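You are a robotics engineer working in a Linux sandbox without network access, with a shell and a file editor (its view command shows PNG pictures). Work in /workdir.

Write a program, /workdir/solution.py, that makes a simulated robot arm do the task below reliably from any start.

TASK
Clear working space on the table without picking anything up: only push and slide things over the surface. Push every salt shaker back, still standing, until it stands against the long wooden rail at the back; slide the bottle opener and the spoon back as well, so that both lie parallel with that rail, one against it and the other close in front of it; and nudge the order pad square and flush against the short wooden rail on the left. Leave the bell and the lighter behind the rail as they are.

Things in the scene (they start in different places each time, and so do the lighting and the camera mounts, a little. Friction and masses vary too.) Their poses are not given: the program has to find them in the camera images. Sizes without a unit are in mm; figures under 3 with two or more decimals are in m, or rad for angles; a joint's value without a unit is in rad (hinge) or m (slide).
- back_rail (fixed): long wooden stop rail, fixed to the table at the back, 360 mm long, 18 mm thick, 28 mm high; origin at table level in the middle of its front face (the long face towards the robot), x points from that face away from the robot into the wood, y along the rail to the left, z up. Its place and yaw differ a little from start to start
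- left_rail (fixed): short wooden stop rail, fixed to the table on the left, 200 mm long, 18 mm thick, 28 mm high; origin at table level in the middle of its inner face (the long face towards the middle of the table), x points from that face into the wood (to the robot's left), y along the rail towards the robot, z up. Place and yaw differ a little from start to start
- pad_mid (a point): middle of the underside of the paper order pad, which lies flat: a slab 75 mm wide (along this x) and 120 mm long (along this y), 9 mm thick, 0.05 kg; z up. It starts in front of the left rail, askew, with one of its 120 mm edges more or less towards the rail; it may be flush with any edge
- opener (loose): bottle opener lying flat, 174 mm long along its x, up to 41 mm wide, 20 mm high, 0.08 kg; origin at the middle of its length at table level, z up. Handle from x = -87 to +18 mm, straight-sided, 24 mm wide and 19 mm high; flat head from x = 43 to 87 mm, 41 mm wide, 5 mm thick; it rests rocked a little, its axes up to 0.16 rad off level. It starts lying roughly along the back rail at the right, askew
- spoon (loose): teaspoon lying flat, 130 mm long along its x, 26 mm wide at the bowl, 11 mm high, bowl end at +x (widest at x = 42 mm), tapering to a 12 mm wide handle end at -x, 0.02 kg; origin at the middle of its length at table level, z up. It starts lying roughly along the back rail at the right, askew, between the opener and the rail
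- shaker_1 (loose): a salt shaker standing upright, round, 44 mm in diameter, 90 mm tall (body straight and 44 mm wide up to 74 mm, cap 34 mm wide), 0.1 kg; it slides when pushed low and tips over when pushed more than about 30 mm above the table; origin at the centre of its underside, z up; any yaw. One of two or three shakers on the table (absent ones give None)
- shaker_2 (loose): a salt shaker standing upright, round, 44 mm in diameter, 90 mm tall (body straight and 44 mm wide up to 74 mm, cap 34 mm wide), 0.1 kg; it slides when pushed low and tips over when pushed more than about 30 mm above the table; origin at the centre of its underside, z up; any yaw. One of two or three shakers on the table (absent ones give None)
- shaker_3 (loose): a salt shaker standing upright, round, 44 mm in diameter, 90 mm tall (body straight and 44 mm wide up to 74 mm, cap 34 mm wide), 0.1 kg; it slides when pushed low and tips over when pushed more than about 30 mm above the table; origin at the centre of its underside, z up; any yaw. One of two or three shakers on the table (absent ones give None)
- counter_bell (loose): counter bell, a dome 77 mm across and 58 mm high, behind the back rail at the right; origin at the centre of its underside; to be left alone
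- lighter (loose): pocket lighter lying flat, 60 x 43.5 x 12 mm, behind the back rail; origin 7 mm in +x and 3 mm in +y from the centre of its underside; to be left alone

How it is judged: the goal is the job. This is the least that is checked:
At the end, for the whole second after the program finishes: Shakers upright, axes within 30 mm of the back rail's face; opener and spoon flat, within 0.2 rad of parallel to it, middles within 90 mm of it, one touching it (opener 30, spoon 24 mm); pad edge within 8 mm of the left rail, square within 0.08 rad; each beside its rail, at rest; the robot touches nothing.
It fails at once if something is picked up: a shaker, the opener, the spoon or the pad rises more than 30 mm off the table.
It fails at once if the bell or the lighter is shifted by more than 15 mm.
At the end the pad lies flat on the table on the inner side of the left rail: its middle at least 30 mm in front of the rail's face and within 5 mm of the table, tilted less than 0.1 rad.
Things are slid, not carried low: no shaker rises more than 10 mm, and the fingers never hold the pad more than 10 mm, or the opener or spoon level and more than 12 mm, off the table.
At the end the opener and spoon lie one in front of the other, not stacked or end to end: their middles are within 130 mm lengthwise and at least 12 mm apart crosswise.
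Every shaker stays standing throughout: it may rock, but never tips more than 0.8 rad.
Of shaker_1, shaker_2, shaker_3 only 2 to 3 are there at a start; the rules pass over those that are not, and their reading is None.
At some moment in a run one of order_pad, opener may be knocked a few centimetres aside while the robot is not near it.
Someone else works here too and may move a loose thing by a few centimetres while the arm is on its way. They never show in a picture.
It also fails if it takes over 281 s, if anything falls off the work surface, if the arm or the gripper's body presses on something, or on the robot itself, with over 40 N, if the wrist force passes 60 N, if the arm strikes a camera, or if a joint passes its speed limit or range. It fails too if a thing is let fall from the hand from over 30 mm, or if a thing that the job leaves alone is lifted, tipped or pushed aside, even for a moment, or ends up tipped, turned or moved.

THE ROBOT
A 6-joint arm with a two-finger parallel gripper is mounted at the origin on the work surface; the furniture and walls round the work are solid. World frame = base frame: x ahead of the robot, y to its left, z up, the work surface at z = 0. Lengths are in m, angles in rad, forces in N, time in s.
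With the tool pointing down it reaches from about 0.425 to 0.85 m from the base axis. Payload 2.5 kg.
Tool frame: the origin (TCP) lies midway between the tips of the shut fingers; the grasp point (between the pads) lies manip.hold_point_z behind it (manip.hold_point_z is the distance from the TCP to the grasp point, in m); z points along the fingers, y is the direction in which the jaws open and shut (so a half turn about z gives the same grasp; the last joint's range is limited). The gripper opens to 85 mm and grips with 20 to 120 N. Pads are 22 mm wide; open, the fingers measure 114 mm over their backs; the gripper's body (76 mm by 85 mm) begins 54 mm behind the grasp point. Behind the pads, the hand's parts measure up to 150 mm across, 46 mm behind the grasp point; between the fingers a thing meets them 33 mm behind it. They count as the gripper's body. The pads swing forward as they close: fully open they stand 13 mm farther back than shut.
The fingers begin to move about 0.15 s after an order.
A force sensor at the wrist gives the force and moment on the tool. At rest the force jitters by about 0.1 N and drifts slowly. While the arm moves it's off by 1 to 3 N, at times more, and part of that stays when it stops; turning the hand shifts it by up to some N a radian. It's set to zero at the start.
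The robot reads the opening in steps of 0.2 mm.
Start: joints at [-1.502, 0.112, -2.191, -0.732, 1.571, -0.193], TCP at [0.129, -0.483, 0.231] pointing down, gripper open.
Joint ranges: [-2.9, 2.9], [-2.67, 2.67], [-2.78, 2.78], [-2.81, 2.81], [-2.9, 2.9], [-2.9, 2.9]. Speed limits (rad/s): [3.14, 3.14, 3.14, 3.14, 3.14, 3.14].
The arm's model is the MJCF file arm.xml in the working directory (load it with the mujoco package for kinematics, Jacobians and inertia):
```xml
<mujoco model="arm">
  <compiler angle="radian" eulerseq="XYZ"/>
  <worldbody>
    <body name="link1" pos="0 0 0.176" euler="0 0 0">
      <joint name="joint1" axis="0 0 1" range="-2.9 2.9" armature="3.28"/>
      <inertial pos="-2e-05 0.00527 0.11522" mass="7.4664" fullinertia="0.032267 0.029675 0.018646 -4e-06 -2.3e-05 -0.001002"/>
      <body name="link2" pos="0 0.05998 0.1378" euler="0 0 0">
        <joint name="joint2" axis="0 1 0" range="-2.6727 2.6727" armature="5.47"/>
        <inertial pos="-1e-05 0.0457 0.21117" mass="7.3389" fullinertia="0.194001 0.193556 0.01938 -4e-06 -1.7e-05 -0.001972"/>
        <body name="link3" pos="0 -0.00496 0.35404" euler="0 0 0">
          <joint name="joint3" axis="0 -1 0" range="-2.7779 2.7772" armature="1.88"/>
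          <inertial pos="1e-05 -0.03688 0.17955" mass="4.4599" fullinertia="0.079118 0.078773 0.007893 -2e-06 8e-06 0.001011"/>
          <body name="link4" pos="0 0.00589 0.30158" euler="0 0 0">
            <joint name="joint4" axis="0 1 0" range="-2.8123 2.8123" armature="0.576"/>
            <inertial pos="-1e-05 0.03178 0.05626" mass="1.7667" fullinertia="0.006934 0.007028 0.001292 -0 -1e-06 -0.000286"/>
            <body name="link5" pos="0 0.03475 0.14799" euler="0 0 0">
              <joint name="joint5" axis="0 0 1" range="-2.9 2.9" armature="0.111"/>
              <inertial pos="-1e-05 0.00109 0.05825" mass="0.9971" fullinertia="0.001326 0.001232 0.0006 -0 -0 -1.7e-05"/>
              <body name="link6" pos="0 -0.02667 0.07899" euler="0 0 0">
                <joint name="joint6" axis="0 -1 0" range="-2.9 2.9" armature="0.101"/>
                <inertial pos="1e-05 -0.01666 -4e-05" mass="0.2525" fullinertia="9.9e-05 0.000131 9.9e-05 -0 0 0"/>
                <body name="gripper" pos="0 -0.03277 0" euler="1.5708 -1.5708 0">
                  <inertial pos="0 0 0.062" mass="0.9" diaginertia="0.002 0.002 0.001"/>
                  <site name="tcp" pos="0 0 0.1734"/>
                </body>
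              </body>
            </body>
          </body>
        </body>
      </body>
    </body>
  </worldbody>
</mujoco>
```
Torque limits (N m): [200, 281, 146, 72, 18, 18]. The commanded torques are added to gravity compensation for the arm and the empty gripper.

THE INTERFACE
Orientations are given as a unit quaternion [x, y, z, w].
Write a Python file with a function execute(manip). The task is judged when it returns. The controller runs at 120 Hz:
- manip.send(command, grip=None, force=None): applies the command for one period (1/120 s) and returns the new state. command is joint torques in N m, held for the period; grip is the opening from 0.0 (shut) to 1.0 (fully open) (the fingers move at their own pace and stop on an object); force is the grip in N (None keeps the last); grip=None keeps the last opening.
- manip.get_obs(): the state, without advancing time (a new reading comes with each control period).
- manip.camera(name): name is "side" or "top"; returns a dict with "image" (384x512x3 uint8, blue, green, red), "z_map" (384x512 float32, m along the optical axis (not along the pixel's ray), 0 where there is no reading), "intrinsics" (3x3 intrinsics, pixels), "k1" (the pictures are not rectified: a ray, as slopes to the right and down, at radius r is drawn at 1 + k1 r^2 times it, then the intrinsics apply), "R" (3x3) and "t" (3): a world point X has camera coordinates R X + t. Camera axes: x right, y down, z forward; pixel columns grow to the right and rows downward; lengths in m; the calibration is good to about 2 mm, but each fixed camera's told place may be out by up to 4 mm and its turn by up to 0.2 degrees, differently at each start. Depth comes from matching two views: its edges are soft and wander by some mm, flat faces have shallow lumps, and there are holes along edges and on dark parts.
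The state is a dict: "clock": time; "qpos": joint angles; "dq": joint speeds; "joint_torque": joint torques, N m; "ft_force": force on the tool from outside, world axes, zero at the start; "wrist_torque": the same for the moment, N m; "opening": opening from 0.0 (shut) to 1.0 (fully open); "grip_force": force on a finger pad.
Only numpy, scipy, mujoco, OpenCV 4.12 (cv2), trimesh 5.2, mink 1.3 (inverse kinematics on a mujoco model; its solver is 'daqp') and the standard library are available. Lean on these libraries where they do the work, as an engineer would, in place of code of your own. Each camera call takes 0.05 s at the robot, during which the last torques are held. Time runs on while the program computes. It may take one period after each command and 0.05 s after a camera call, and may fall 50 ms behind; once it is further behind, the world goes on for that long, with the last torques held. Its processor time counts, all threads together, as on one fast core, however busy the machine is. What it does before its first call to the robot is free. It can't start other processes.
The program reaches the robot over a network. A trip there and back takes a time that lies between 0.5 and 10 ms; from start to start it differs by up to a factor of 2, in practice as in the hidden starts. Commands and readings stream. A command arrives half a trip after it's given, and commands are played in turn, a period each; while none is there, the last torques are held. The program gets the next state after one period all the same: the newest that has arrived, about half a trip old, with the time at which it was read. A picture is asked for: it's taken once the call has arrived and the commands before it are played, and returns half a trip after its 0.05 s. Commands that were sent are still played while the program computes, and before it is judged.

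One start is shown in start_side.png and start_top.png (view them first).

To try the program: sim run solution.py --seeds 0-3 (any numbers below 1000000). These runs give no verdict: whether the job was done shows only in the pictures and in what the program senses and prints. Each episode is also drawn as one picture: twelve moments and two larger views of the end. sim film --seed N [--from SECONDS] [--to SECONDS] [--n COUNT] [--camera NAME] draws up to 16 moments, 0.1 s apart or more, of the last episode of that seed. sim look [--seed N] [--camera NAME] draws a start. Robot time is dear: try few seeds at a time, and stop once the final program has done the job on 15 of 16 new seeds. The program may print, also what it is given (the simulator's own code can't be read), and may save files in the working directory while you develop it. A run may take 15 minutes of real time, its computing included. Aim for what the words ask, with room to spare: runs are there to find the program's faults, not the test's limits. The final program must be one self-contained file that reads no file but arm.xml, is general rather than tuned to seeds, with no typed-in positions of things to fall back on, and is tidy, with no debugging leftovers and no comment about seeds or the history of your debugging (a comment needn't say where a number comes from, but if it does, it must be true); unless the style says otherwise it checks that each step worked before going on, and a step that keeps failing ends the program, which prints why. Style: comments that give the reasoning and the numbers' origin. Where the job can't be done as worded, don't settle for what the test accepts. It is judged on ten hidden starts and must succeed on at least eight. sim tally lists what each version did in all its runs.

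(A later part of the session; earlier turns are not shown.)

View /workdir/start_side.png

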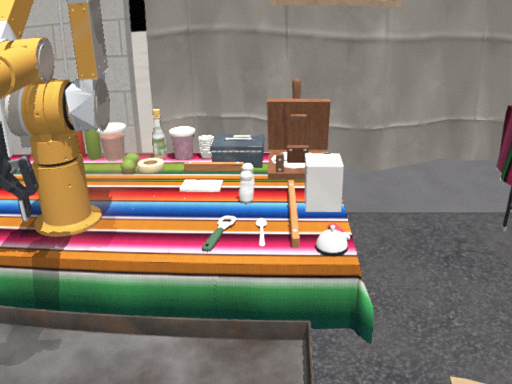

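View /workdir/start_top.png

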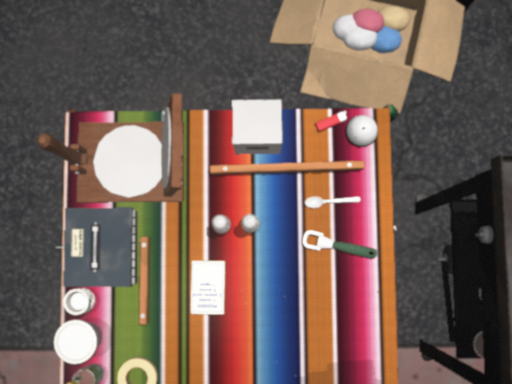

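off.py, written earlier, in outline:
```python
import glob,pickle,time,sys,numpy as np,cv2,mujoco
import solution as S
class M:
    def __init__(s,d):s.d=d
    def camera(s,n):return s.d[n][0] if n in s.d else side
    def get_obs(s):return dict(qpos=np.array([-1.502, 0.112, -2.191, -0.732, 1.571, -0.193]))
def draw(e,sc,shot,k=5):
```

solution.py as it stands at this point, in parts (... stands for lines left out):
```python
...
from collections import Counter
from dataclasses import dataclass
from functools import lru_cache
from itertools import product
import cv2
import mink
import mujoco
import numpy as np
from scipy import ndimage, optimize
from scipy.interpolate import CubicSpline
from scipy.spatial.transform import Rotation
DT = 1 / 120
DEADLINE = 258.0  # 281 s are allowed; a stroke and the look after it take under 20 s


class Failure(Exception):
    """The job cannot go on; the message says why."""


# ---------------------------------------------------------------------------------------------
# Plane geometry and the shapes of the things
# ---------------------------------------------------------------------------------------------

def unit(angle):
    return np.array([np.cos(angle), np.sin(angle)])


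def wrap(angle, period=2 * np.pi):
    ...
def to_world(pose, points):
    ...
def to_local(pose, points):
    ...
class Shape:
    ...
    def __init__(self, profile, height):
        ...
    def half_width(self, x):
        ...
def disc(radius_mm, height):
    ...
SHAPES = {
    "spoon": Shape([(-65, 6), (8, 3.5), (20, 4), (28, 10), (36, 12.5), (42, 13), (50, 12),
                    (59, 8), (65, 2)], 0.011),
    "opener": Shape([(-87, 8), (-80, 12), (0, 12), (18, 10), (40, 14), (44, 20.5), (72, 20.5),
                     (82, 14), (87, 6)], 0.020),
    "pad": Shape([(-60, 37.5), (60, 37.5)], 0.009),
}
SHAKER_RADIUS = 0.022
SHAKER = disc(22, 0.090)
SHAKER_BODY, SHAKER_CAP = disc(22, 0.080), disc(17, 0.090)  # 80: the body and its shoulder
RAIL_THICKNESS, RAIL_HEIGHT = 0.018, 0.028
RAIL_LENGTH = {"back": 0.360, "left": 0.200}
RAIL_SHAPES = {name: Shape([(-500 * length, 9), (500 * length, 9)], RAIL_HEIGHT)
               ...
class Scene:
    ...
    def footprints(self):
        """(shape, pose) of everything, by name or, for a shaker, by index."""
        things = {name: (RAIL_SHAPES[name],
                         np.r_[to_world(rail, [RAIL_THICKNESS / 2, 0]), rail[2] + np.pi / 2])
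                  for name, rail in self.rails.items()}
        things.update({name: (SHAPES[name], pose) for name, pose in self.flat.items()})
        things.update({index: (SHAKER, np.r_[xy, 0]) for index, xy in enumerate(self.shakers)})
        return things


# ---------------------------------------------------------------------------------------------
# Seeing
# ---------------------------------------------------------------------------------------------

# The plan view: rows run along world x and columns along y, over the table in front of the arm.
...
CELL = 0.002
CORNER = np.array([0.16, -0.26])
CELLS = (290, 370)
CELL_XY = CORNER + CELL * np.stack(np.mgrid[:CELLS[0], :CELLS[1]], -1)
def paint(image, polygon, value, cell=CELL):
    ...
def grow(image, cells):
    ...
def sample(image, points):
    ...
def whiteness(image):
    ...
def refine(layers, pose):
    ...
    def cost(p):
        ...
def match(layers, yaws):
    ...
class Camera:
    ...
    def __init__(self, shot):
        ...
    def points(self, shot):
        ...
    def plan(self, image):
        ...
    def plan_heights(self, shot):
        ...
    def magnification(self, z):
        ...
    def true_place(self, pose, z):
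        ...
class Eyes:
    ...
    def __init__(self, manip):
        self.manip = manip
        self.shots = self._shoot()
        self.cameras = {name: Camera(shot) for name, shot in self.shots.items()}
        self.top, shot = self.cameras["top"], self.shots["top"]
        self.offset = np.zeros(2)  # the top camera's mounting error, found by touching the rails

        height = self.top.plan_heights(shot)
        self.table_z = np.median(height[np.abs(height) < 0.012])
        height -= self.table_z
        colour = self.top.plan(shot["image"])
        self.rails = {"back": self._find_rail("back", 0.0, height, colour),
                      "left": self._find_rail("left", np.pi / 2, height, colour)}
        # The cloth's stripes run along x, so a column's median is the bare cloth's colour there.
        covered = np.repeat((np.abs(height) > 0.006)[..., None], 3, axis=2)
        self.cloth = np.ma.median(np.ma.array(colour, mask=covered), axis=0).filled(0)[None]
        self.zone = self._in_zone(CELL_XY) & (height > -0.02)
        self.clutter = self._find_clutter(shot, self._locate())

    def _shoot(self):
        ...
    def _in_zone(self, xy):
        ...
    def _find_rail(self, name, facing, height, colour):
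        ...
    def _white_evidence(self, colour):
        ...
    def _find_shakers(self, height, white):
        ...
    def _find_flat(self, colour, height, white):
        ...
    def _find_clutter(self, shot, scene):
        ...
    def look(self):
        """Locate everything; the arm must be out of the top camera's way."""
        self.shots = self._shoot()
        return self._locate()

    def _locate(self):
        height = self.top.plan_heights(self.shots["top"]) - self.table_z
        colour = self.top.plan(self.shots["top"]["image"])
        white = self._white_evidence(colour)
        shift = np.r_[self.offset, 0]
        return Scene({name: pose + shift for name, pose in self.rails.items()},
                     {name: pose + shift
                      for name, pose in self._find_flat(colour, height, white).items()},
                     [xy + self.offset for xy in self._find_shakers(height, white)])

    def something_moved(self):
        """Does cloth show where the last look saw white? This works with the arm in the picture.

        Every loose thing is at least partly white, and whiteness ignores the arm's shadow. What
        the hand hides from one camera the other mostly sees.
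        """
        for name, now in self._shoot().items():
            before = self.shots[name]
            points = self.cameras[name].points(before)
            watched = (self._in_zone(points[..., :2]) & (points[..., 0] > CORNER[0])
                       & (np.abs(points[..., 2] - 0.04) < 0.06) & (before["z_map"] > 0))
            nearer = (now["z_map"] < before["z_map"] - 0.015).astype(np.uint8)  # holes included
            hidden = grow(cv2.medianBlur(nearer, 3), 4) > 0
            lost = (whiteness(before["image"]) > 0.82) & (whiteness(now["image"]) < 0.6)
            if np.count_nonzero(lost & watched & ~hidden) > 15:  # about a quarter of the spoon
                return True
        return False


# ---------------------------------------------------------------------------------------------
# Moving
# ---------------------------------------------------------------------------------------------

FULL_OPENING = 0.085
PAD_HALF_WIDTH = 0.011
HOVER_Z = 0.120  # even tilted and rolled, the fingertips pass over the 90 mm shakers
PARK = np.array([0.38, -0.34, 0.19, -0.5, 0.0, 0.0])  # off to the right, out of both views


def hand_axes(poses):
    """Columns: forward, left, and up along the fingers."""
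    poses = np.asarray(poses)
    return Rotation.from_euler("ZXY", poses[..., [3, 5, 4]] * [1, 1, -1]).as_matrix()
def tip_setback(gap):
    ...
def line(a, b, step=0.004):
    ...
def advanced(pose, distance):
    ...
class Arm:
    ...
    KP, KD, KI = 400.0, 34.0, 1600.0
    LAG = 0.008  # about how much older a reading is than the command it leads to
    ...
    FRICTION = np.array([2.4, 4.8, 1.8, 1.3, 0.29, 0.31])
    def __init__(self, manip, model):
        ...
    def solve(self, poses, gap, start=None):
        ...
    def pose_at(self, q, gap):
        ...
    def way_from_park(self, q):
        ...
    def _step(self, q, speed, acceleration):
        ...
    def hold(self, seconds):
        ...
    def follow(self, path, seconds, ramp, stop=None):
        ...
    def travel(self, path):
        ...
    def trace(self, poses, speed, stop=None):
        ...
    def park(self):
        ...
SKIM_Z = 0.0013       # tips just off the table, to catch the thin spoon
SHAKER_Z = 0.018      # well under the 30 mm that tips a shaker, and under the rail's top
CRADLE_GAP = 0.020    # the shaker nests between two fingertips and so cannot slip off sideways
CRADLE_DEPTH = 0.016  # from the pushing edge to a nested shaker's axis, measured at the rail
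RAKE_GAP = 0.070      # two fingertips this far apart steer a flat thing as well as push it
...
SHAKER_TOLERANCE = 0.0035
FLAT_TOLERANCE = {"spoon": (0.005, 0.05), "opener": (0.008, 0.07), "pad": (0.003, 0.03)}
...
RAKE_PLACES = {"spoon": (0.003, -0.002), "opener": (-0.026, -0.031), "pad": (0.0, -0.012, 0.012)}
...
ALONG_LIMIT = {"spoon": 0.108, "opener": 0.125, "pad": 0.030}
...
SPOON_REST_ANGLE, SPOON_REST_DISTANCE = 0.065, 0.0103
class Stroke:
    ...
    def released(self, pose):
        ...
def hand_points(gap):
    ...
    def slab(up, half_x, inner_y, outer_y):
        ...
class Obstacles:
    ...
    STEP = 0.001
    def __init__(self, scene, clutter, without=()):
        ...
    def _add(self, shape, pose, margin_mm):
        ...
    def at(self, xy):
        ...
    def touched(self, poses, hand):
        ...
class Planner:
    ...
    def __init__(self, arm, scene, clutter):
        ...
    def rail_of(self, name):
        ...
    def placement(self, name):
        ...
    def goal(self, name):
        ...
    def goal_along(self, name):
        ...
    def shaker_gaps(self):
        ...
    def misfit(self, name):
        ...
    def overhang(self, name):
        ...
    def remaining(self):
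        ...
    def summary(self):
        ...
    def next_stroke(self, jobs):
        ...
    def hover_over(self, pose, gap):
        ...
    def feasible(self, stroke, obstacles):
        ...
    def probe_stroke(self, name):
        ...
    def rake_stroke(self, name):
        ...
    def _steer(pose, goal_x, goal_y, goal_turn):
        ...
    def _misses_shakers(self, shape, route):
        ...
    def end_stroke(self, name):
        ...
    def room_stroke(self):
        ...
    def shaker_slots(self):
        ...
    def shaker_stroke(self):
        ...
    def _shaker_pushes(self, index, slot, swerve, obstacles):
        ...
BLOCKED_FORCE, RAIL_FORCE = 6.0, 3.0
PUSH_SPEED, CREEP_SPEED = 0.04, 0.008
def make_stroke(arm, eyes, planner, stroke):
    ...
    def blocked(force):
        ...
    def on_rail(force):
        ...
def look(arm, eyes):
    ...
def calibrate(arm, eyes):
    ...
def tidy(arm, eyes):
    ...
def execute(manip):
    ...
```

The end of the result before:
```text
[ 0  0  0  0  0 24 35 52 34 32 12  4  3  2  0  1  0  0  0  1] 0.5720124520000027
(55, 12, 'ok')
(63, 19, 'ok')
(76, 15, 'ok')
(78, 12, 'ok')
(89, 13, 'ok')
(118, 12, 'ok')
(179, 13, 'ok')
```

```bash
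cd /workdir; time sim run solution.py --seeds 100-103 > a.log; cat > show.py <<'E'
import sys,re
for blk in re.split(r'\n(?=seed \d+:)',open(sys.argv[1]).read()):
    L=blk.split('\n');print(L[0]);print(L[1].split('): ')[-1])
    print('  ',' | '.join(re.sub(r'\s+',' ',l).strip() for l in L[3:] if 'along' not in l and 'drawn' not in l))
    S=[l for l in L if 'along' in l]
    if S:print(S[0]);print(S[-1])
E
python show.py a.log
```

```text
seed 100: ran (20.02 s, 5.67 s of it while the program computed)
{'wrist_N': 2.43, 'joint_speed': 0.41}; upsets: ['opener knocked at 8.1 s']
   5.6 s back rail: something was moved | 9.9 s back rail: something was moved | 14.1 s back rail: something was moved | 18.3 s back rail: something was moved | stopped: could not touch the back rail
seed 101: ran (122.68 s, 12.63 s of it while the program computed)
{'wrist_N': 4.56, 'joint_speed': 0.55}; upsets: ['order_pad knocked at 30.4 s']
   11.9 s back rail: met the rail | 23.9 s left rail: met the rail | camera error -1.3, -0.1 mm | 34.3 s spoon: something was moved | 46.1 s spoon: met the rail | 58.3 s opener: pushed | 72.2 s pad: met the rail | 86.8 s shakers: met the rail | 100.3 s shakers: met the rail | 113.8 s shakers: met the rail | done: everything is in place
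     26.8 s  spoon 80.4 mm, -121 along, -0.107 rad; opener 176.9 mm, -128 along, +0.023 rad; pad 131.9 mm, -37 along, +0.183 rad; shakers 112.4 (+17), 90.3 (+87), 79.6 (+156)
    120.3 s  spoon 10.4 mm, -108 along, +0.067 rad; opener 52.1 mm, -124 along, +0.029 rad; pad 36.6 mm, +2 along, -0.006 rad; shakers 21.4 (+16), 21.9 (+86), 21.2 (+157)
seed 102: ran (140.23 s, 15.19 s of it while the program computed)
{'wrist_N': 3.98, 'joint_speed': 0.54}; upsets: ['opener knocked at 11.9 s', 'order_pad was moved 26 mm at 15.4 s']
   11.5 s back rail: met the rail | 17.1 s left rail: something was moved | 30.1 s left rail: met the rail | camera error -4.6, -3.2 mm | 44.9 s pad: met the rail | 58.1 s shakers: met the rail | 70.0 s shakers: pushed | 83.7 s shakers: met the rail | 95.8 s shakers: met the rail | 108.1 s opener: pushed | 121.2 s spoon: met the rail | 132.2 s opener: pushed | done: everything is in place
     33.0 s  spoon 55.0 mm, -131 along, +0.157 rad; opener 109.4 mm, -97 along, +0.270 rad; pad 118.8 mm, +1 along, -0.139 rad; shakers 66.7 (+12), 80.7 (+82), 95.3 (+149)
    137.9 s  spoon 10.3 mm, -114 along, +0.071 rad; opener 51.9 mm, -104 along, +0.034 rad; pad 37.7 mm, +2 along, +0.009 rad; shakers 20.9 (+14), 21.2 (+83), 20.6 (+150)
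seed 103: ran (20.07 s, 5.56 s of it while the program computed)
{'wrist_N': 2.41, 'joint_speed': 0.41}
   5.6 s back rail: something was moved | 9.9 s back rail: something was moved | 14.1 s back rail: something was moved | 18.4 s back rail: something was moved | stopped: could not touch the back rail | 4 run | 

real	2m28.915s
user	0m0.022s
sys	0m0.004s
```

```bash
cd /workdir; cat > rare.py <<'E'

def calibrate(arm, eyes):
    import pickle, os
    out = []
    p = look(arm, eyes)
    for s in (p.probe_stroke('back'), p.probe_stroke('left'), p.rake_stroke('spoon'), p.shaker_stroke()):
        if s is None: continue
        p = look(arm, eyes); arm.gap = s.gap
        arm.travel(arm.way_from_park(arm.solve([p.hover_over(s.path[0], s.gap)], s.gap)[0])); arm.hold(.2)
        out.append((eyes.shots, eyes._shoot()))
    pickle.dump(out, open('data/c%d.pkl' % os.getpid(), 'wb'))
    raise Failure('x')
E
cat solution.py rare.py > dev.py; sim run dev.py --seeds 100,103 | grep -A1 ^seed; cat > cv.py <<'E'
from off import *
rows=[]
for f in sorted(glob.glob('data/c*.pkl')):
    D=pickle.load(open(f,'rb'));e=S.Eyes(M({k:[v] for k,v in D[0][0].items()}))
    for k,(B,N) in enumerate(D):
        r=[]
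        for name in B:
            before,now=B[name],N[name];points=e.cameras[name].points(before)
            watched = (e._in_zone(points[..., :2]) & (points[..., 0] > S.CORNER[0])& (np.abs(points[..., 2] - 0.04) < 0.06) & (before["z_map"] > 0))
            nearer = (now["z_map"] < before["z_map"] - 0.015).astype(np.uint8)
            hidden = S.grow(cv2.medianBlur(nearer, 3), 4) > 0
            lost = (S.whiteness(before["image"]) > 0.82) & (S.whiteness(now["image"]) < 0.6)&watched&~hidden
            print(f,k,name,lost.sum(),before['image'][lost][:3].tolist(),now['image'][lost][:3].tolist())
            im=now['image'].copy();im[lost]=(0,255,0)
            s=np.s_[120:330,130:430] if name=='top' else np.s_[110:320,100:400]
            r+=[before['image'][s],im[s]]
        if k==0:rows.append(np.hstack(r))
cv2.imwrite('m.png',cv2.resize(np.vstack(rows),None,fx=1.6,fy=1.6))
E
python cv.py
```

View /workdir/m.png

```text
seed 100: ran (26.02 s, 6.52 s of it while the program computed)
  peaks (forces smoothed over 0.04 s; joint_speed as a share of its limit): {'wrist_N': 2.43, 'joint_speed': 0.55}; upsets: ['opener knocked at 8.5 s']
--
seed 103: ran (26.24 s, 6.64 s of it while the program computed)
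  peaks (forces smoothed over 0.04 s; joint_speed as a share of its limit): {'wrist_N': 2.41, 'joint_speed': 0.54}; upsets: ['order_pad was moved 18 mm at 12.0 s', 'opener knocked at 23.4 s']
--
seed 100 drawn, picture: /workdir/pics/film_24_100.png
seed 103 drawn, picture: /workdir/pics/film_24_103.png
2 run
data/c1960.pkl 0 top 0 [] []
data/c1960.pkl 0 side 41 [[234, 249, 255], [236, 252, 255], [235, 252, 255]] [[104, 123, 155], [106, 126, 158], [109, 129, 163]]
data/c1960.pkl 1 top 0 [] []
data/c1960.pkl 1 side 0 [] []
data/c1960.pkl 2 top 0 [] []
data/c1960.pkl 2 side 36 [[235, 250, 255], [234, 249, 255], [233, 249, 255]] [[142, 190, 240], [127, 169, 225], [108, 129, 168]]
data/c1960.pkl 3 top 0 [] []
data/c1960.pkl 3 side 8 [[233, 248, 255], [236, 253, 255], [235, 253, 255]] [[109, 129, 162], [109, 133, 165], [107, 132, 164]]
data/c1961.pkl 0 top 0 [] []
data/c1961.pkl 0 side 24 [[234, 246, 254], [230, 250, 255], [230, 249, 255]] [[113, 155, 221], [140, 178, 230], [132, 158, 203]]
data/c1961.pkl 1 top 383 [[226, 239, 245], [240, 248, 249], [218, 235, 243]] [[102, 158, 222], [151, 192, 232], [70, 128, 200]]
data/c1961.pkl 1 side 61 [[253, 255, 255], [241, 255, 255], [227, 255, 255]] [[73, 187, 253], [74, 184, 253], [34, 98, 163]]
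data/c1961.pkl 2 top 0 [] []
data/c1961.pkl 2 side 20 [[231, 250, 255], [228, 248, 255], [227, 248, 255]] [[121, 151, 193], [101, 127, 163], [105, 126, 160]]
data/c1961.pkl 3 top 232 [[216, 228, 236], [209, 223, 232], [242, 248, 250]] [[59, 129, 211], [59, 129, 211], [54, 121, 196]]
data/c1961.pkl 3 side 62 [[245, 233, 228], [255, 255, 255], [255, 255, 255]] [[143, 71, 54], [138, 64, 47], [140, 66, 49]]
```

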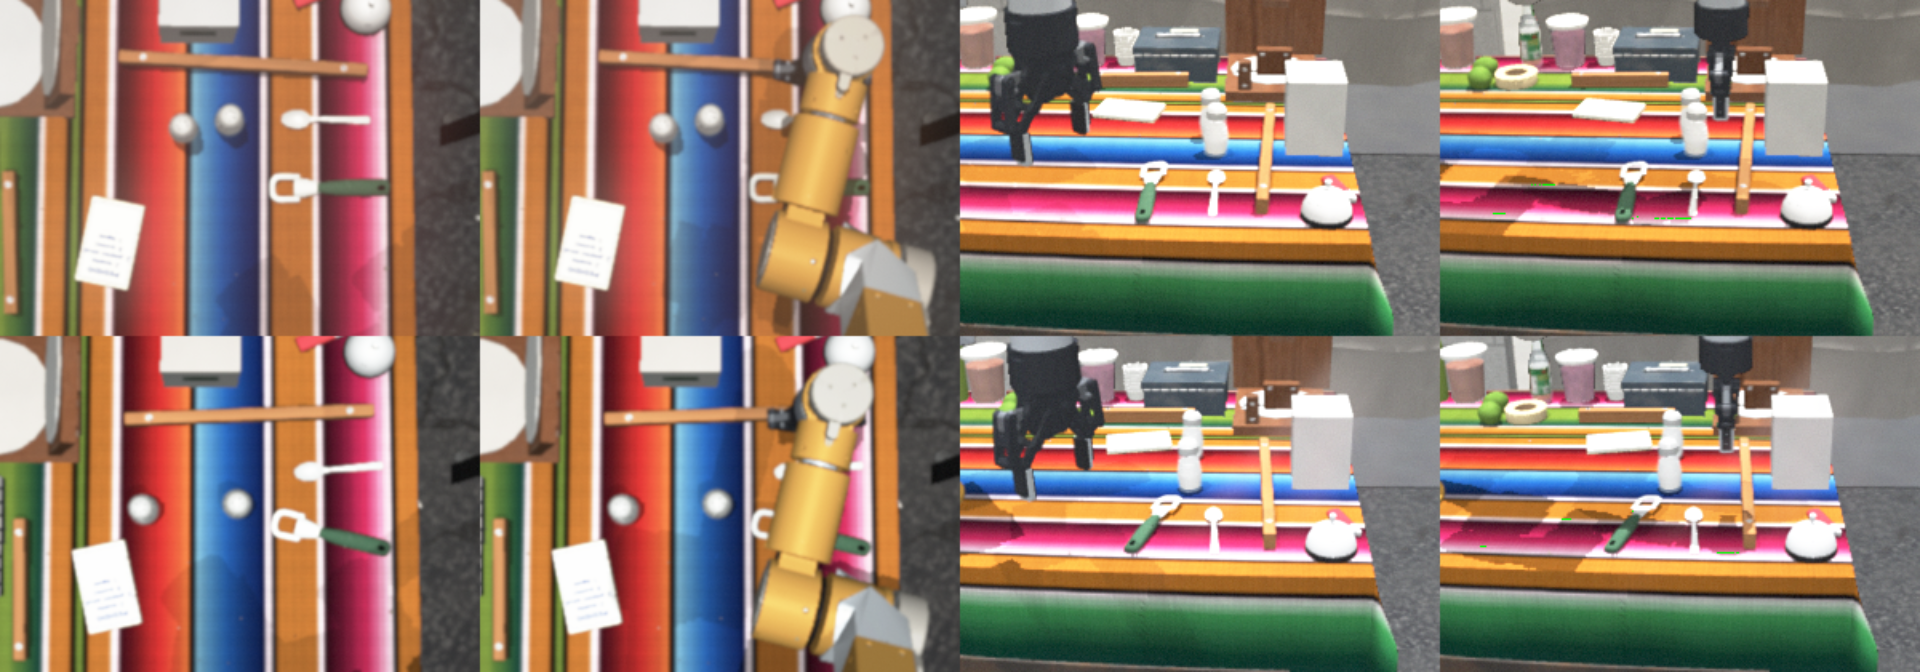

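```bash
cd /workdir; python - <<'E'
s=open('solution.py').read()
def rep(a,b):
    global s
    assert s.count(a)==1,(s.count(a),a); s=s.replace(a,b)
a=s.index("    def something_moved(self):");b=s.index("# ---------------------------------------------------------------------------------------------\n# Moving")
s=s[:a]+'''    def something_moved(self):
        """Does cloth show where the last look saw a white thing? The arm may be in the picture.

        Every loose thing is at least partly white, and whiteness ignores the arm's shadow. What
        the hand hides from one camera the other mostly sees.
        """
        loose = np.zeros(CELLS, np.uint8)
        for name, (shape, pose) in self.scene.footprints().items():
            if name not in self.rails:
                paint(loose, to_world(pose, shape.outline), 1)
        loose = grow(loose, 7)  # the two cameras may disagree by up to about 14 mm
        for name, now in self._shoot().items():
            before = self.shots[name]
            lost = (whiteness(before["image"]) > 0.82) & (whiteness(now["image"]) < 0.6)
            # Over-exposed pale stripes regain their colour in a shadow, but only as thin lines.
            lost = ndimage.binary_opening(lost, np.ones((2, 2)))
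            nearer = (now["z_map"] < before["z_map"] - 0.015).astype(np.uint8)  # holes included
            lost &= (grow(cv2.medianBlur(nearer, 3), 4) == 0) & (before["z_map"] > 0)
            count = np.count_nonzero(sample(loose, self.cameras[name].points(before)[lost, :2]))
            if count > self.alarm_pixels[name]:
                self.alarm = name, count
                return True
        return False


'''+s[b:]
rep('''        self.shots = self._shoot()
        return self._locate()
''','''        self.shots = self._shoot()
        before, self.scene = self.scene, self._locate()
        if self.alarm and self.scene.matches(before):
            name, count = self.alarm  # it was a trick of the light: do not stop for it again
            self.alarm_pixels[name] = 1.5 * count
        self.alarm = None
        return self.scene
''')
rep('''        self.clutter = self._find_clutter(shot, self._locate())
''','''        self.scene = self._locate()
        self.clutter = self._find_clutter(shot, self.scene)
        self.alarm = None
        self.alarm_pixels = dict.fromkeys(self.cameras, 15)  # a small part of the spoon's bowl
''')
rep('''        return things
''','''        return things

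    def matches(self, other):
        """Whether everything is within 5 mm of where it is in the other scene."""
        mine, theirs = self.footprints(), other.footprints()
        return mine.keys() == theirs.keys() and all(
            np.linalg.norm(mine[name][1][:2] - theirs[name][1][:2]) < 0.005 for name in mine)
''')
open('solution.py','w').write(s)
E
cat > cv.py <<'E'
from off import *
for f in sorted(glob.glob('data/c*.pkl')):
    D=pickle.load(open(f,'rb'));m=M({k:[v] for k,v in D[0][0].items()});e=S.Eyes(m)
    for k,(B,N) in enumerate(D):
        m.d={k:[v] for k,v in B.items()};e.alarm=None;e.look();m.d={k:[v] for k,v in N.items()};r=[]
        for n in('top','side'):
            e.alarm_pixels={'top':1e9,'side':1e9,n:-1};t=time.process_time();e.something_moved();r.append(e.alarm)
        print(f,k,r,time.process_time()-t)
E
python cv.py; sim run solution.py --seeds 100,103,104,105 > a.log; python show.py a.log
```

```text
data/c1960.pkl 0 [('top', np.int64(0)), ('side', np.int64(0))] 0.01048878600000025
data/c1960.pkl 1 [('top', np.int64(0)), ('side', np.int64(0))] 0.00977384500000067
data/c1960.pkl 2 [('top', np.int64(0)), ('side', np.int64(0))] 0.009406935000000338
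data/c1960.pkl 3 [('top', np.int64(0)), ('side', np.int64(0))] 0.010648805999999844
data/c1961.pkl 0 [('top', np.int64(0)), ('side', np.int64(0))] 0.010406306000000143
data/c1961.pkl 1 [('top', np.int64(365)), ('side', np.int64(38))] 0.01122005700000095
data/c1961.pkl 2 [('top', np.int64(0)), ('side', np.int64(0))] 0.010339346000000305
data/c1961.pkl 3 [('top', np.int64(230)), ('side', np.int64(53))] 0.010416635999998647
seed 100: ran (98.49 s, 10.38 s of it while the program computed)
{'wrist_N': 4.13, 'joint_speed': 0.55}; upsets: ['opener knocked at 12.4 s']
   12.2 s back rail: met the rail | 24.8 s left rail: met the rail | camera error +2.1, +5.8 mm | 37.7 s spoon: met the rail | 48.8 s opener: pushed | 62.2 s pad: met the rail | 76.0 s shakers: met the rail | 89.8 s shakers: met the rail | done: everything is in place
     27.7 s  spoon 64.2 mm, -124 along, +0.048 rad; opener 126.0 mm, -118 along, +0.038 rad; pad 130.2 mm, +6 along, -0.236 rad; shakers 76.1 (+16), 91.2 (+80)
     96.2 s  spoon 9.7 mm, -107 along, +0.073 rad; opener 52.0 mm, -120 along, +0.026 rad; pad 36.5 mm, +7 along, -0.003 rad; shakers 20.7 (+15), 21.1 (+80)
seed 103: ran (126.42 s, 13.85 s of it while the program computed)
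{'wrist_N': 3.72, 'joint_speed': 0.55}; upsets: ['order_pad was moved 18 mm at 15.8 s', 'opener knocked at 23.4 s']
   11.9 s back rail: met the rail | 17.4 s left rail: something was moved | 24.4 s left rail: something was moved | 37.0 s left rail: met the rail | camera error -0.3, -7.7 mm | 52.0 s pad: met the rail | 67.0 s shakers: met the rail | 81.6 s shakers: met the rail | 93.1 s opener: pushed | 106.0 s spoon: met the rail | 118.4 s opener: pushed | done: everything is in place
     39.8 s  spoon 72.6 mm, -127 along, +0.051 rad; opener 153.3 mm, -151 along, -0.305 rad; pad 131.3 mm, -0 along, +0.196 rad; shakers 119.4 (+22), 122.5 (+155)
    124.0 s  spoon 9.9 mm, -108 along, +0.071 rad; opener 51.6 mm, -126 along, +0.026 rad; pad 36.1 mm, -0 along, +0.012 rad; shakers 20.6 (+22), 20.9 (+156)
seed 104: ran (128.8 s, 13.98 s of it while the program computed)
{'wrist_N': 5.0, 'joint_speed': 0.55}; upsets: ['order_pad knocked at 29.1 s']
   12.7 s back rail: met the rail | 24.7 s left rail: met the rail | camera error +4.5, +1.0 mm | 30.3 s spoon: something was moved | 42.2 s spoon: met the rail | 54.0 s opener: pushed | 67.1 s pad: met the rail | 82.0 s shakers: met the rail | 94.2 s shakers: pushed | 107.9 s shakers: met the rail | 119.9 s shakers: met the rail | done: everything is in place
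     27.7 s  spoon 72.5 mm, -131 along, +0.074 rad; opener 160.0 mm, -129 along, +0.020 rad; pad 98.9 mm, -15 along, +0.052 rad; shakers 105.3 (+7), 84.7 (+78), 99.8 (+147)
    126.4 s  spoon 10.3 mm, -107 along, +0.068 rad; opener 51.7 mm, -125 along, +0.028 rad; pad 36.9 mm, -37 along, -0.007 rad; shakers 21.3 (+6), 22.4 (+79), 21.6 (+152)
seed 105: ran (120.45 s, 12.71 s of it while the program computed)
{'wrist_N': 4.52, 'joint_speed': 0.55}; upsets: ['order_pad was moved 29 mm at 15.7 s', 'order_pad knocked at 31.1 s']
   11.8 s back rail: met the rail | 17.3 s left rail: something was moved | 29.8 s left rail: met the rail | camera error -2.7, -8.1 mm | 43.0 s spoon: met the rail | 55.2 s opener: pushed | 67.6 s pad: met the rail | 82.1 s shakers: met the rail | 96.9 s shakers: met the rail | 111.4 s shakers: met the rail | done: everything is in place | 4 run | 
     32.7 s  spoon 72.9 mm, -125 along, +0.173 rad; opener 178.0 mm, -134 along, +0.004 rad; pad 84.1 mm, +6 along, +0.190 rad; shakers 92.9 (+13), 116.2 (+73), 116.0 (+146)
    118.0 s  spoon 10.3 mm, -108 along, +0.071 rad; opener 52.2 mm, -125 along, +0.028 rad; pad 36.3 mm, +5 along, +0.003 rad; shakers 21.8 (+8), 22.3 (+71), 22.2 (+144)
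```

```bash
cd /workdir; sed -i "s|# off to the right, out of both views|# to the right, where it hides nothing|" solution.py; sed -n '1,490p' solution.py; ls -t pics | head -4; cp pics/$(ls -t pics | grep _103 | head -1) m.png
```

View /workdir/m.png

```text
"""Clear the table by pushing: shakers, spoon and opener to the back rail, pad to the left rail.

The program is one loop: look from a parked pose, plan one stroke for a thing that is not yet in
place, make it, and look again. So every stroke is checked by the next look, and whatever someone
moves in between simply becomes unfinished work again. Nothing is ever gripped.

Units are m, rad, N and s. A flat pose is (x, y, yaw). A hand pose is (x, y, z, heading, tilt,
roll) of the middle of the fingertips' front edge, which is what does the pushing; the jaws open
across the heading, and a positive tilt puts the tips ahead of the wrist.
"""
from collections import Counter
from dataclasses import dataclass
from functools import lru_cache
from itertools import product

import cv2
import mink
import mujoco
import numpy as np
from scipy import ndimage, optimize
from scipy.interpolate import CubicSpline
from scipy.spatial.transform import Rotation

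DT = 1 / 120
DEADLINE = 258.0  # 281 s are allowed; a stroke and the look after it take under 20 s


class Failure(Exception):
    """The job cannot go on; the message says why."""


# ---------------------------------------------------------------------------------------------
# Plane geometry and the shapes of the things
# ---------------------------------------------------------------------------------------------

def unit(angle):
    return np.array([np.cos(angle), np.sin(angle)])


def wrap(angle, period=2 * np.pi):
    return (angle + period / 2) % period - period / 2


def to_world(pose, points):
    c, s = unit(pose[2])
    return np.asarray(points) @ np.array([[c, s], [-s, c]]) + pose[:2]


def to_local(pose, points):
    c, s = unit(pose[2])
    return (np.asarray(points) - pose[:2]) @ np.array([[c, -s], [s, c]])


class Shape:
    """A footprint symmetric about its x axis, given as (x, half width) pairs in mm."""

    def __init__(self, profile, height):
        self.x, self.half = np.array(profile, float).T / 1000
        self.height = height
        x = np.linspace(self.x[0], self.x[-1], 45)
        side = np.c_[x, self.half_width(x)]
        self.outline = np.r_[side, side[::-1] * [1, -1]]
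        grid = (np.mgrid[-200:200, -40:40].reshape(2, -1).T + 0.5) / 1000
        self.area = grid[np.abs(grid[:, 1]) < self.half_width(grid[:, 0])]  # a point per mm2

    def half_width(self, x):
        return np.interp(x, self.x, self.half, left=0, right=0)


def disc(radius_mm, height):
    a = np.linspace(np.pi, 0, 25)
    return Shape(radius_mm * np.c_[np.cos(a), np.sin(a)], height)


# Main sizes are from the task; the necks and rounded ends were read off the top picture.
SHAPES = {
    "spoon": Shape([(-65, 6), (8, 3.5), (20, 4), (28, 10), (36, 12.5), (42, 13), (50, 12),
                    (59, 8), (65, 2)], 0.011),
    "opener": Shape([(-87, 8), (-80, 12), (0, 12), (18, 10), (40, 14), (44, 20.5), (72, 20.5),
                     (82, 14), (87, 6)], 0.020),
    "pad": Shape([(-60, 37.5), (60, 37.5)], 0.009),
}
SHAKER_RADIUS = 0.022
SHAKER = disc(22, 0.090)
SHAKER_BODY, SHAKER_CAP = disc(22, 0.080), disc(17, 0.090)  # 80: the body and its shoulder
RAIL_THICKNESS, RAIL_HEIGHT = 0.018, 0.028
RAIL_LENGTH = {"back": 0.360, "left": 0.200}
RAIL_SHAPES = {name: Shape([(-500 * length, 9), (500 * length, 9)], RAIL_HEIGHT)
               for name, length in RAIL_LENGTH.items()}


@dataclass
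class Scene:
    rails: dict    # name -> flat pose in the middle of the face, x into the wood
    flat: dict     # "spoon", "opener", "pad" -> flat pose, x along the length
    shakers: list  # (x, y) of each axis, from right to left

    def footprints(self):
        """(shape, pose) of everything, by name or, for a shaker, by index."""
        things = {name: (RAIL_SHAPES[name],
                         np.r_[to_world(rail, [RAIL_THICKNESS / 2, 0]), rail[2] + np.pi / 2])
                  for name, rail in self.rails.items()}
        things.update({name: (SHAPES[name], pose) for name, pose in self.flat.items()})
        things.update({index: (SHAKER, np.r_[xy, 0]) for index, xy in enumerate(self.shakers)})
        return things

    def matches(self, other):
        """Whether everything is within 5 mm of where it is in the other scene."""
        mine, theirs = self.footprints(), other.footprints()
        return mine.keys() == theirs.keys() and all(
            np.linalg.norm(mine[name][1][:2] - theirs[name][1][:2]) < 0.005 for name in mine)


# ---------------------------------------------------------------------------------------------
# Seeing
# ---------------------------------------------------------------------------------------------

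# The plan view: rows run along world x and columns along y, over the table in front of the arm.
# A cell is about one pixel of the top camera.
CELL = 0.002
CORNER = np.array([0.16, -0.26])
CELLS = (290, 370)
CELL_XY = CORNER + CELL * np.stack(np.mgrid[:CELLS[0], :CELLS[1]], -1)


def paint(image, polygon, value, cell=CELL):
    corners = np.round((polygon - CORNER)[:, ::-1] / cell * 16).astype(np.int32)
    return cv2.fillPoly(image, [corners], value, shift=4)


def grow(image, cells):
    return cv2.dilate(image, cv2.getStructuringElement(cv2.MORPH_ELLIPSE, (2 * cells + 1,) * 2))


def sample(image, points):
    return ndimage.map_coordinates(image, ((points - CORNER) / CELL).T, order=1, mode="nearest")


def whiteness(image):
    """About 0.9 on paper, steel and salt, lit or shaded; low on colours and (the +20) on black."""
    b, g, r = cv2.split(image.astype(np.float32))
    return np.minimum(np.minimum(b, g), r) / (np.maximum(np.maximum(b, g), r) + 20)


def refine(layers, pose):
    """Climb to the flat pose with the best mean evidence; layers are (map, points) pairs."""
    def cost(p):
        return -np.mean(np.concatenate([sample(image, to_world(p, points))
                                        for image, points in layers]))
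    simplex = pose + np.r_[np.zeros((1, 3)), np.diag([0.002, 0.002, 0.04])]
    best = optimize.minimize(cost, pose, method="Nelder-Mead",
                             options=dict(initial_simplex=simplex, xatol=2e-4, fatol=1e-4))
    return best.x, -best.fun


def match(layers, yaws):
    """Search the whole plan view at the given yaws, then refine. Returns (pose, score)."""
    reach = int(max(np.linalg.norm(points, axis=1).max() for _, points in layers) / CELL) + 1
    best_score, best_pose = -np.inf, None
    for yaw in yaws:
        score = 0
        for image, points in layers:
            kernel = np.zeros((2 * reach + 1,) * 2, np.float32)
            cells = np.round(to_world([0, 0, yaw], points) / CELL).astype(int) + reach
            np.add.at(kernel, tuple(cells.T), 1)
            score = score + cv2.filter2D(image, -1, kernel, borderType=cv2.BORDER_REPLICATE)
        cell = np.unravel_index(score.argmax(), CELLS)
        if score[cell] > best_score:
            best_score, best_pose = score[cell], np.r_[CELL_XY[cell], yaw]
    return refine(layers, best_pose)


class Camera:
    """A fixed camera: its pixels' rays, and its picture laid out on the table plane."""

    def __init__(self, shot):
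        K, R, t = shot["intrinsics"], shot["R"], shot["t"]
        lens = np.array([shot["k1"], 0, 0, 0])
        rows, cols = shot["z_map"].shape
        pixels = np.stack(np.meshgrid(np.arange(cols), np.arange(rows)), -1).astype(np.float32)
        slopes = cv2.undistortPoints(pixels.reshape(-1, 1, 2), K, lens).reshape(rows, cols, 2)
        self.rays = (np.dstack([slopes, np.ones((rows, cols))]) @ R).astype(np.float32)
        self.centre = -R.T @ t
        table = np.dstack([CELL_XY, np.zeros(CELLS)]).reshape(-1, 3)
        pixels = cv2.projectPoints(table, cv2.Rodrigues(R)[0], t, K, lens)[0]
        self.plan_pixels = pixels.reshape(*CELLS, 2).astype(np.float32)

    def points(self, shot):
        return self.centre + self.rays * shot["z_map"][..., None]

    def plan(self, image):
        return cv2.remap(image.astype(np.float32), self.plan_pixels, None, cv2.INTER_LINEAR)

    def plan_heights(self, shot):
        """Heights in the plan view, smoothed over the 3 mm pixel noise and across holes."""
        seen = (shot["z_map"] > 0).astype(np.float32)
        height = (self.points(shot)[..., 2] * seen).astype(np.float32)
        return self.plan(cv2.GaussianBlur(height, (0, 0), 1.0)
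                         / (cv2.GaussianBlur(seen, (0, 0), 1.0) + 1e-6))

    def magnification(self, z):
        """What is z above the table appears this much larger in the plan view..."""
        return self.centre[2] / (self.centre[2] - z)

    def true_place(self, pose, z):
        """...and this much farther out from the point below the camera."""
        below = self.centre[:2]
        return np.r_[below + (pose[:2] - below) / self.magnification(z), pose[2:]]


class Eyes:
    """Finds the things with the top camera, and notices with both if one has been moved."""

    def __init__(self, manip):
        self.manip = manip
        self.shots = self._shoot()
        self.cameras = {name: Camera(shot) for name, shot in self.shots.items()}
        self.top, shot = self.cameras["top"], self.shots["top"]
        self.offset = np.zeros(2)  # the top camera's mounting error, found by touching the rails

        height = self.top.plan_heights(shot)
        self.table_z = np.median(height[np.abs(height) < 0.012])
        height -= self.table_z
        colour = self.top.plan(shot["image"])
        self.rails = {"back": self._find_rail("back", 0.0, height, colour),
                      "left": self._find_rail("left", np.pi / 2, height, colour)}
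        # The cloth's stripes run along x, so a column's median is the bare cloth's colour there.
        covered = np.repeat((np.abs(height) > 0.006)[..., None], 3, axis=2)
        self.cloth = np.ma.median(np.ma.array(colour, mask=covered), axis=0).filled(0)[None]
        self.zone = self._in_zone(CELL_XY) & (height > -0.02)
        self.scene = self._locate()
        self.clutter = self._find_clutter(shot, self.scene)
        self.alarm = None
        self.alarm_pixels = dict.fromkeys(self.cameras, 15)  # a small part of the spoon's bowl

    def _shoot(self):
        return {name: self.manip.camera(name) for name in ("top", "side")}

    def _in_zone(self, xy):
        """In front of both rails; 4 mm of slack keeps all of a thing that touches one."""
        return np.all([to_local(rail, xy)[..., 0] < 0.004 for rail in self.rails.values()], axis=0)

    def _find_rail(self, name, facing, height, colour):
        """A ridge of the rail's size in the heights, made exact by the two screws on its top."""
        zoom = self.top.magnification(RAIL_HEIGHT)
        ridge = np.exp(-((height - RAIL_HEIGHT + 0.003) / 0.009) ** 2).astype(np.float32)
        body = RAIL_SHAPES[name].area[::3] * zoom
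        beside = np.r_[body[::2] + [0, 0.024], body[::2] - [0, 0.024]]
        pose, score = match([(ridge, body), (-ridge, beside)],
                            facing + np.pi / 2 + np.arange(-0.3, 0.31, 0.03))
        if score < 0.2:
            raise Failure(f"the {name} rail is not to be seen")
        # Depth edges wander by some mm; the screws, pale dots at 0.4 of the length either side
        # of the middle (read off the top picture), do not. They stand out best in blue.
        blue = colour[..., 0]
        dots = cv2.GaussianBlur(blue, (0, 0), 1.2) - cv2.GaussianBlur(blue, (0, 0), 2.4)
        span = 0.4 * RAIL_LENGTH[name] * zoom
        screws = np.array([[-span, 0], [span, 0]])
        near = np.mgrid[-20:21, -12:13].reshape(2, -1).T * 0.0004
        ends = []
        for screw in screws:
            spots = to_world(pose, screw + near)
            ends.append(spots[ndimage.map_coordinates(dots, ((spots - CORNER) / CELL).T).argmax()])
        dx, dy = ends[1] - ends[0]
        if abs(np.hypot(dx, dy) - 2 * span) < 0.004:
            pose = np.r_[np.mean(ends, axis=0), np.arctan2(dy, dx)]
        x, y, along = self.top.true_place(pose, RAIL_HEIGHT)
        yaw = wrap(along - np.pi / 2)
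        return np.r_[[x, y] - RAIL_THICKNESS / 2 * unit(yaw), yaw]

    def _white_evidence(self, colour):
        """Above 0 where a cell is nearer to white than to its stripe; about 0 on white stripes."""
        cloth = whiteness(self.cloth)
        contrast = np.maximum(0.86 - cloth, 0.25)
        evidence = (whiteness(colour) - (cloth + 0.86) / 2) / contrast
        return np.clip(2 * evidence, -1, 1).astype(np.float32)

    def _find_shakers(self, height, white):
        """Free-standing peaks of a shaker's height, each centred on its white disc."""
        top = cv2.GaussianBlur(((height > 0.065) & (height < 0.1)).astype(np.float32), (0, 0), 4)
        top *= self.zone & (grow((height > 0.11).astype(np.uint8), 6) == 0)
        ring = 0.036 * unit(np.arange(0, 2 * np.pi, 0.1)).T
        shakers = []
        while top.max() > 0.6:
            peak = CELL_XY[np.unravel_index(top.argmax(), CELLS)]
            top[np.linalg.norm(CELL_XY - peak, axis=2) < 0.032] = 0
            if np.mean(sample(height, peak + ring) < 0.04) > 0.5:
                # The silhouette spans the foot and the shoulder, so its middle is half way up.
                pose, _ = refine([(white, SHAKER.area * 1.04)], np.r_[peak, 0])
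                shakers.append(self.top.true_place(pose[:2], 0.04))
        return sorted(shakers, key=lambda p: p[1])

    def _find_flat(self, colour, height, white):
        """Largest first, blanking each, since a small white shape also fits in a large one."""
        free = self.zone & (grow((height > 0.035).astype(np.uint8), 2) == 0)
        raised = np.clip((height - 0.005) / 0.005, -1, 1)
        # The opener's handle is not white: it shows as a colour that is no shade of its stripe.
        shade = np.sum(colour * self.cloth, axis=2) / (np.sum(self.cloth ** 2, axis=2) + 1)
        odd = np.linalg.norm(colour - np.clip(shade, 0.5, 1.1)[..., None] * self.cloth, axis=2)
        handle = (np.clip(odd / 25 - 1, -1, 1) + 0.5 * raised) / 1.5
        handle[(height > 0.021) | (white > 0.5)] = 0

        opener = SHAPES["opener"].area
        x, y = opener.T
        head = (x > 0.018) & ~((x > 0.053) & (x < 0.079) & (np.abs(y) < 0.013))  # less its eye
        full_turn = np.arange(0, 2 * np.pi, 0.1)
        searches = [  # name, layers, yaws, height of the edges seen
            ("pad", [(white + 0.3 * raised, SHAPES["pad"].area[::3])], full_turn[:32], 0.007),
            ("opener", [(white, opener[head]), (handle, opener[x < 0.018])], full_turn, 0.010),
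            ("spoon", [(white, SHAPES["spoon"].area)], full_turn, 0.006)]
        found = {}
        for name, layers, yaws, z in searches:
            layers = [(np.where(free, image, -0.5).astype(np.float32), points)
                      for image, points in layers]
            pose, score = match(layers, yaws)
            if score < 0.15:
                raise Failure(f"the {name} is not to be seen")
            found[name] = self.top.true_place(pose, z)
            taken = paint(np.zeros(CELLS, np.uint8), to_world(pose, SHAPES[name].outline), 1)
            free &= taken == 0
        return found

    def _find_clutter(self, shot, scene):
        """Points on whatever stands clearly above the depth noise and is no known thing."""
        known = np.zeros(CELLS, np.float32)  # the height up to which a point is accounted for
        for shape, pose in scene.footprints().values():
            layer = paint(np.zeros_like(known), to_world(pose, shape.outline), shape.height + 0.015)
            known = np.maximum(known, grow(layer, 7))  # soft edges spread a thing by some mm
        points = self.top.points(shot)[shot["z_map"] > 0] - [0, 0, self.table_z]
        points = points[points[:, 2] > 0.02]
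        return points[points[:, 2] > sample(known, points[:, :2])]

    def look(self):
        """Locate everything; the arm must be out of the top camera's way."""
        self.shots = self._shoot()
        before, self.scene = self.scene, self._locate()
        if self.alarm and self.scene.matches(before):
            name, count = self.alarm  # it was a trick of the light: do not stop for it again
            self.alarm_pixels[name] = 1.5 * count
        self.alarm = None
        return self.scene

    def _locate(self):
        height = self.top.plan_heights(self.shots["top"]) - self.table_z
        colour = self.top.plan(self.shots["top"]["image"])
        white = self._white_evidence(colour)
        shift = np.r_[self.offset, 0]
        return Scene({name: pose + shift for name, pose in self.rails.items()},
                     {name: pose + shift
                      for name, pose in self._find_flat(colour, height, white).items()},
                     [xy + self.offset for xy in self._find_shakers(height, white)])

    def something_moved(self):
        """Does cloth show where the last look saw a white thing? The arm may be in the picture.

        Every loose thing is at least partly white, and whiteness ignores the arm's shadow. What
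        the hand hides from one camera the other mostly sees.
        """
        loose = np.zeros(CELLS, np.uint8)
        for name, (shape, pose) in self.scene.footprints().items():
            if name not in self.rails:
                paint(loose, to_world(pose, shape.outline), 1)
        loose = grow(loose, 7)  # the two cameras may disagree by up to about 14 mm
        for name, now in self._shoot().items():
            before = self.shots[name]
            lost = (whiteness(before["image"]) > 0.82) & (whiteness(now["image"]) < 0.6)
            # Over-exposed pale stripes regain their colour in a shadow, but only as thin lines.
            lost = ndimage.binary_opening(lost, np.ones((2, 2)))
            nearer = (now["z_map"] < before["z_map"] - 0.015).astype(np.uint8)  # holes included
            lost &= (grow(cv2.medianBlur(nearer, 3), 4) == 0) & (before["z_map"] > 0)
            count = np.count_nonzero(sample(loose, self.cameras[name].points(before)[lost, :2]))
            if count > self.alarm_pixels[name]:
                self.alarm = name, count
                return True
        return False


# ---------------------------------------------------------------------------------------------
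# Moving
# ---------------------------------------------------------------------------------------------

FULL_OPENING = 0.085
PAD_HALF_WIDTH = 0.011
HOVER_Z = 0.120  # even tilted and rolled, the fingertips pass over the 90 mm shakers
PARK = np.array([0.38, -0.34, 0.19, -0.5, 0.0, 0.0])  # to the right, where it hides nothing


def hand_axes(poses):
    """Columns: forward, left, and up along the fingers."""
    poses = np.asarray(poses)
    return Rotation.from_euler("ZXY", poses[..., [3, 5, 4]] * [1, 1, -1]).as_matrix()


def tip_setback(gap):
    """How far the tips stand behind the TCP: they swing on an arc, 13 mm back when fully open.

    The 57.5 mm link and its 5.5 mm offset are those of a Robotiq 2F-85, whose sizes the hand has.
    """
    return 0.0572 - np.sqrt(0.0575 ** 2 - (gap / 2 - 0.0055) ** 2)


def line(a, b, step=0.004):
    count = max(3, int(np.linalg.norm(b[:3] - a[:3]) / step) + 1)
    return np.linspace(a, b, count)


def advanced(pose, distance):
    return pose + np.r_[distance * unit(pose[3]), 0, 0, 0, 0]


class Arm:
    """Computed-torque tracking of joint paths, with a stop on wrist force."""

    # A 20 rad/s loop keeps its damping with a round trip of 10 ms and a period of delay on top.
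    KP, KD, KI = 400.0, 34.0, 1600.0
    LAG = 0.008  # about how much older a reading is than the command it leads to
    # A little under the torques that kept each joint turning slowly in a test run.
    FRICTION = np.array([2.4, 4.8, 1.8, 1.3, 0.29, 0.31])

    def __init__(self, manip, model):
        self.manip, self.model = manip, model
        self.data = mujoco.MjData(model)
        self.kinematics = mink.Configuration(model)
        self.task = mink.FrameTask("tcp", "site", position_cost=1.0, orientation_cost=0.3)
        self.state = manip.get_obs()
        self.target = self.state["qpos"].copy()
        self.integral = np.zeros(6)
        self.gap = FULL_OPENING
        self.parked = self.solve([PARK], 0.0, self.target)[0]

    def solve(self, poses, gap, start=None):
        """Joint angles along a path of hand poses, or None if a pose is out of safe reach."""
        if start is None:  # the parked posture, swung round and with the hand turned to suit
            start = self.parked.copy()
            start[0] += np.arctan2(poses[0][1], poses[0][0]) - np.arctan2(PARK[1], PARK[0])
            start[5] = start[0] - poses[0][3]
        self.kinematics.update(start)
        path = []
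        for pose, axes in zip(poses, hand_axes(poses)):
            tcp = pose[:3] - axes @ [PAD_HALF_WIDTH, 0, tip_setback(gap)]
            self.task.set_target(mink.SE3.from_rotation_and_translation(
                mink.SO3.from_matrix(axes * [1, -1, -1]), tcp))
            for _ in range(40):
                step = mink.solve_ik(self.kinematics, [self.task], 1.0, "daqp", 1e-6, limits=[])
                size = np.abs(step).max()
                self.kinematics.integrate_inplace(step / max(1.0, size / 0.4), 1.0)
                if size < 1e-3:
                    break
            else:
                return None
            q = self.kinematics.q
            # Close in, the elbow and joint 4 run out of range and joint 4 nears the base
            # column; it was still free at about this distance from the base axis in a test run.
            crowded = np.hypot(*self.kinematics.data.body("link4").xpos[:2]) < 0.133
            if crowded or np.any(np.abs(q) > self.model.jnt_range[:, 1] - 0.04):
                return None
            path.append(q)
        return np.array(path)

    def pose_at(self, q, gap):
        """The hand pose for joint angles q."""
        self.kinematics.update(q)
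        site = self.kinematics.data.site("tcp")
        axes = site.xmat.reshape(3, 3) * [1, -1, -1]
        heading, roll, pitch = Rotation.from_matrix(axes).as_euler("ZXY")
        edge = site.xpos + axes @ [PAD_HALF_WIDTH, 0, tip_setback(gap)]
        return np.r_[edge, heading, -pitch, roll]

    def way_from_park(self, q):
        """Swing round early and reach out late, so as to pass inside the tall things behind."""
        s = np.linspace(0, 1, 61)
        early, late = 1 - (1 - s) ** 2, s ** 3
        return self.parked + (q - self.parked) * np.c_[early, late, late, late, early, early]

    def _step(self, q, speed, acceleration):
        error = q - self.LAG * speed - self.state["qpos"]
        self.integral = np.clip(self.integral + error * DT, -0.004, 0.004)
        self.data.qpos[:], self.data.qvel[:] = q, speed
        mujoco.mj_forward(self.model, self.data)
        self.data.qacc[:] = (acceleration + self.KP * error + self.KI * self.integral
                             + self.KD * (speed - self.state["dq"]))
        torque = np.zeros(6)
        mujoco.mj_rne(self.model, self.data, 1, torque)
        torque += self.model.dof_armature * self.data.qacc + self.FRICTION * np.tanh(speed / 0.005)
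        self.state = self.manip.send(torque, grip=self.gap / FULL_OPENING, force=20.0)
        self.target = q

    def hold(self, seconds):
        """Stand still; returns the mean wrist force over the second half of that time."""
        forces = []
film_28_105.png
film_28_104.png
film_28_103.png
film_28_100.png
```

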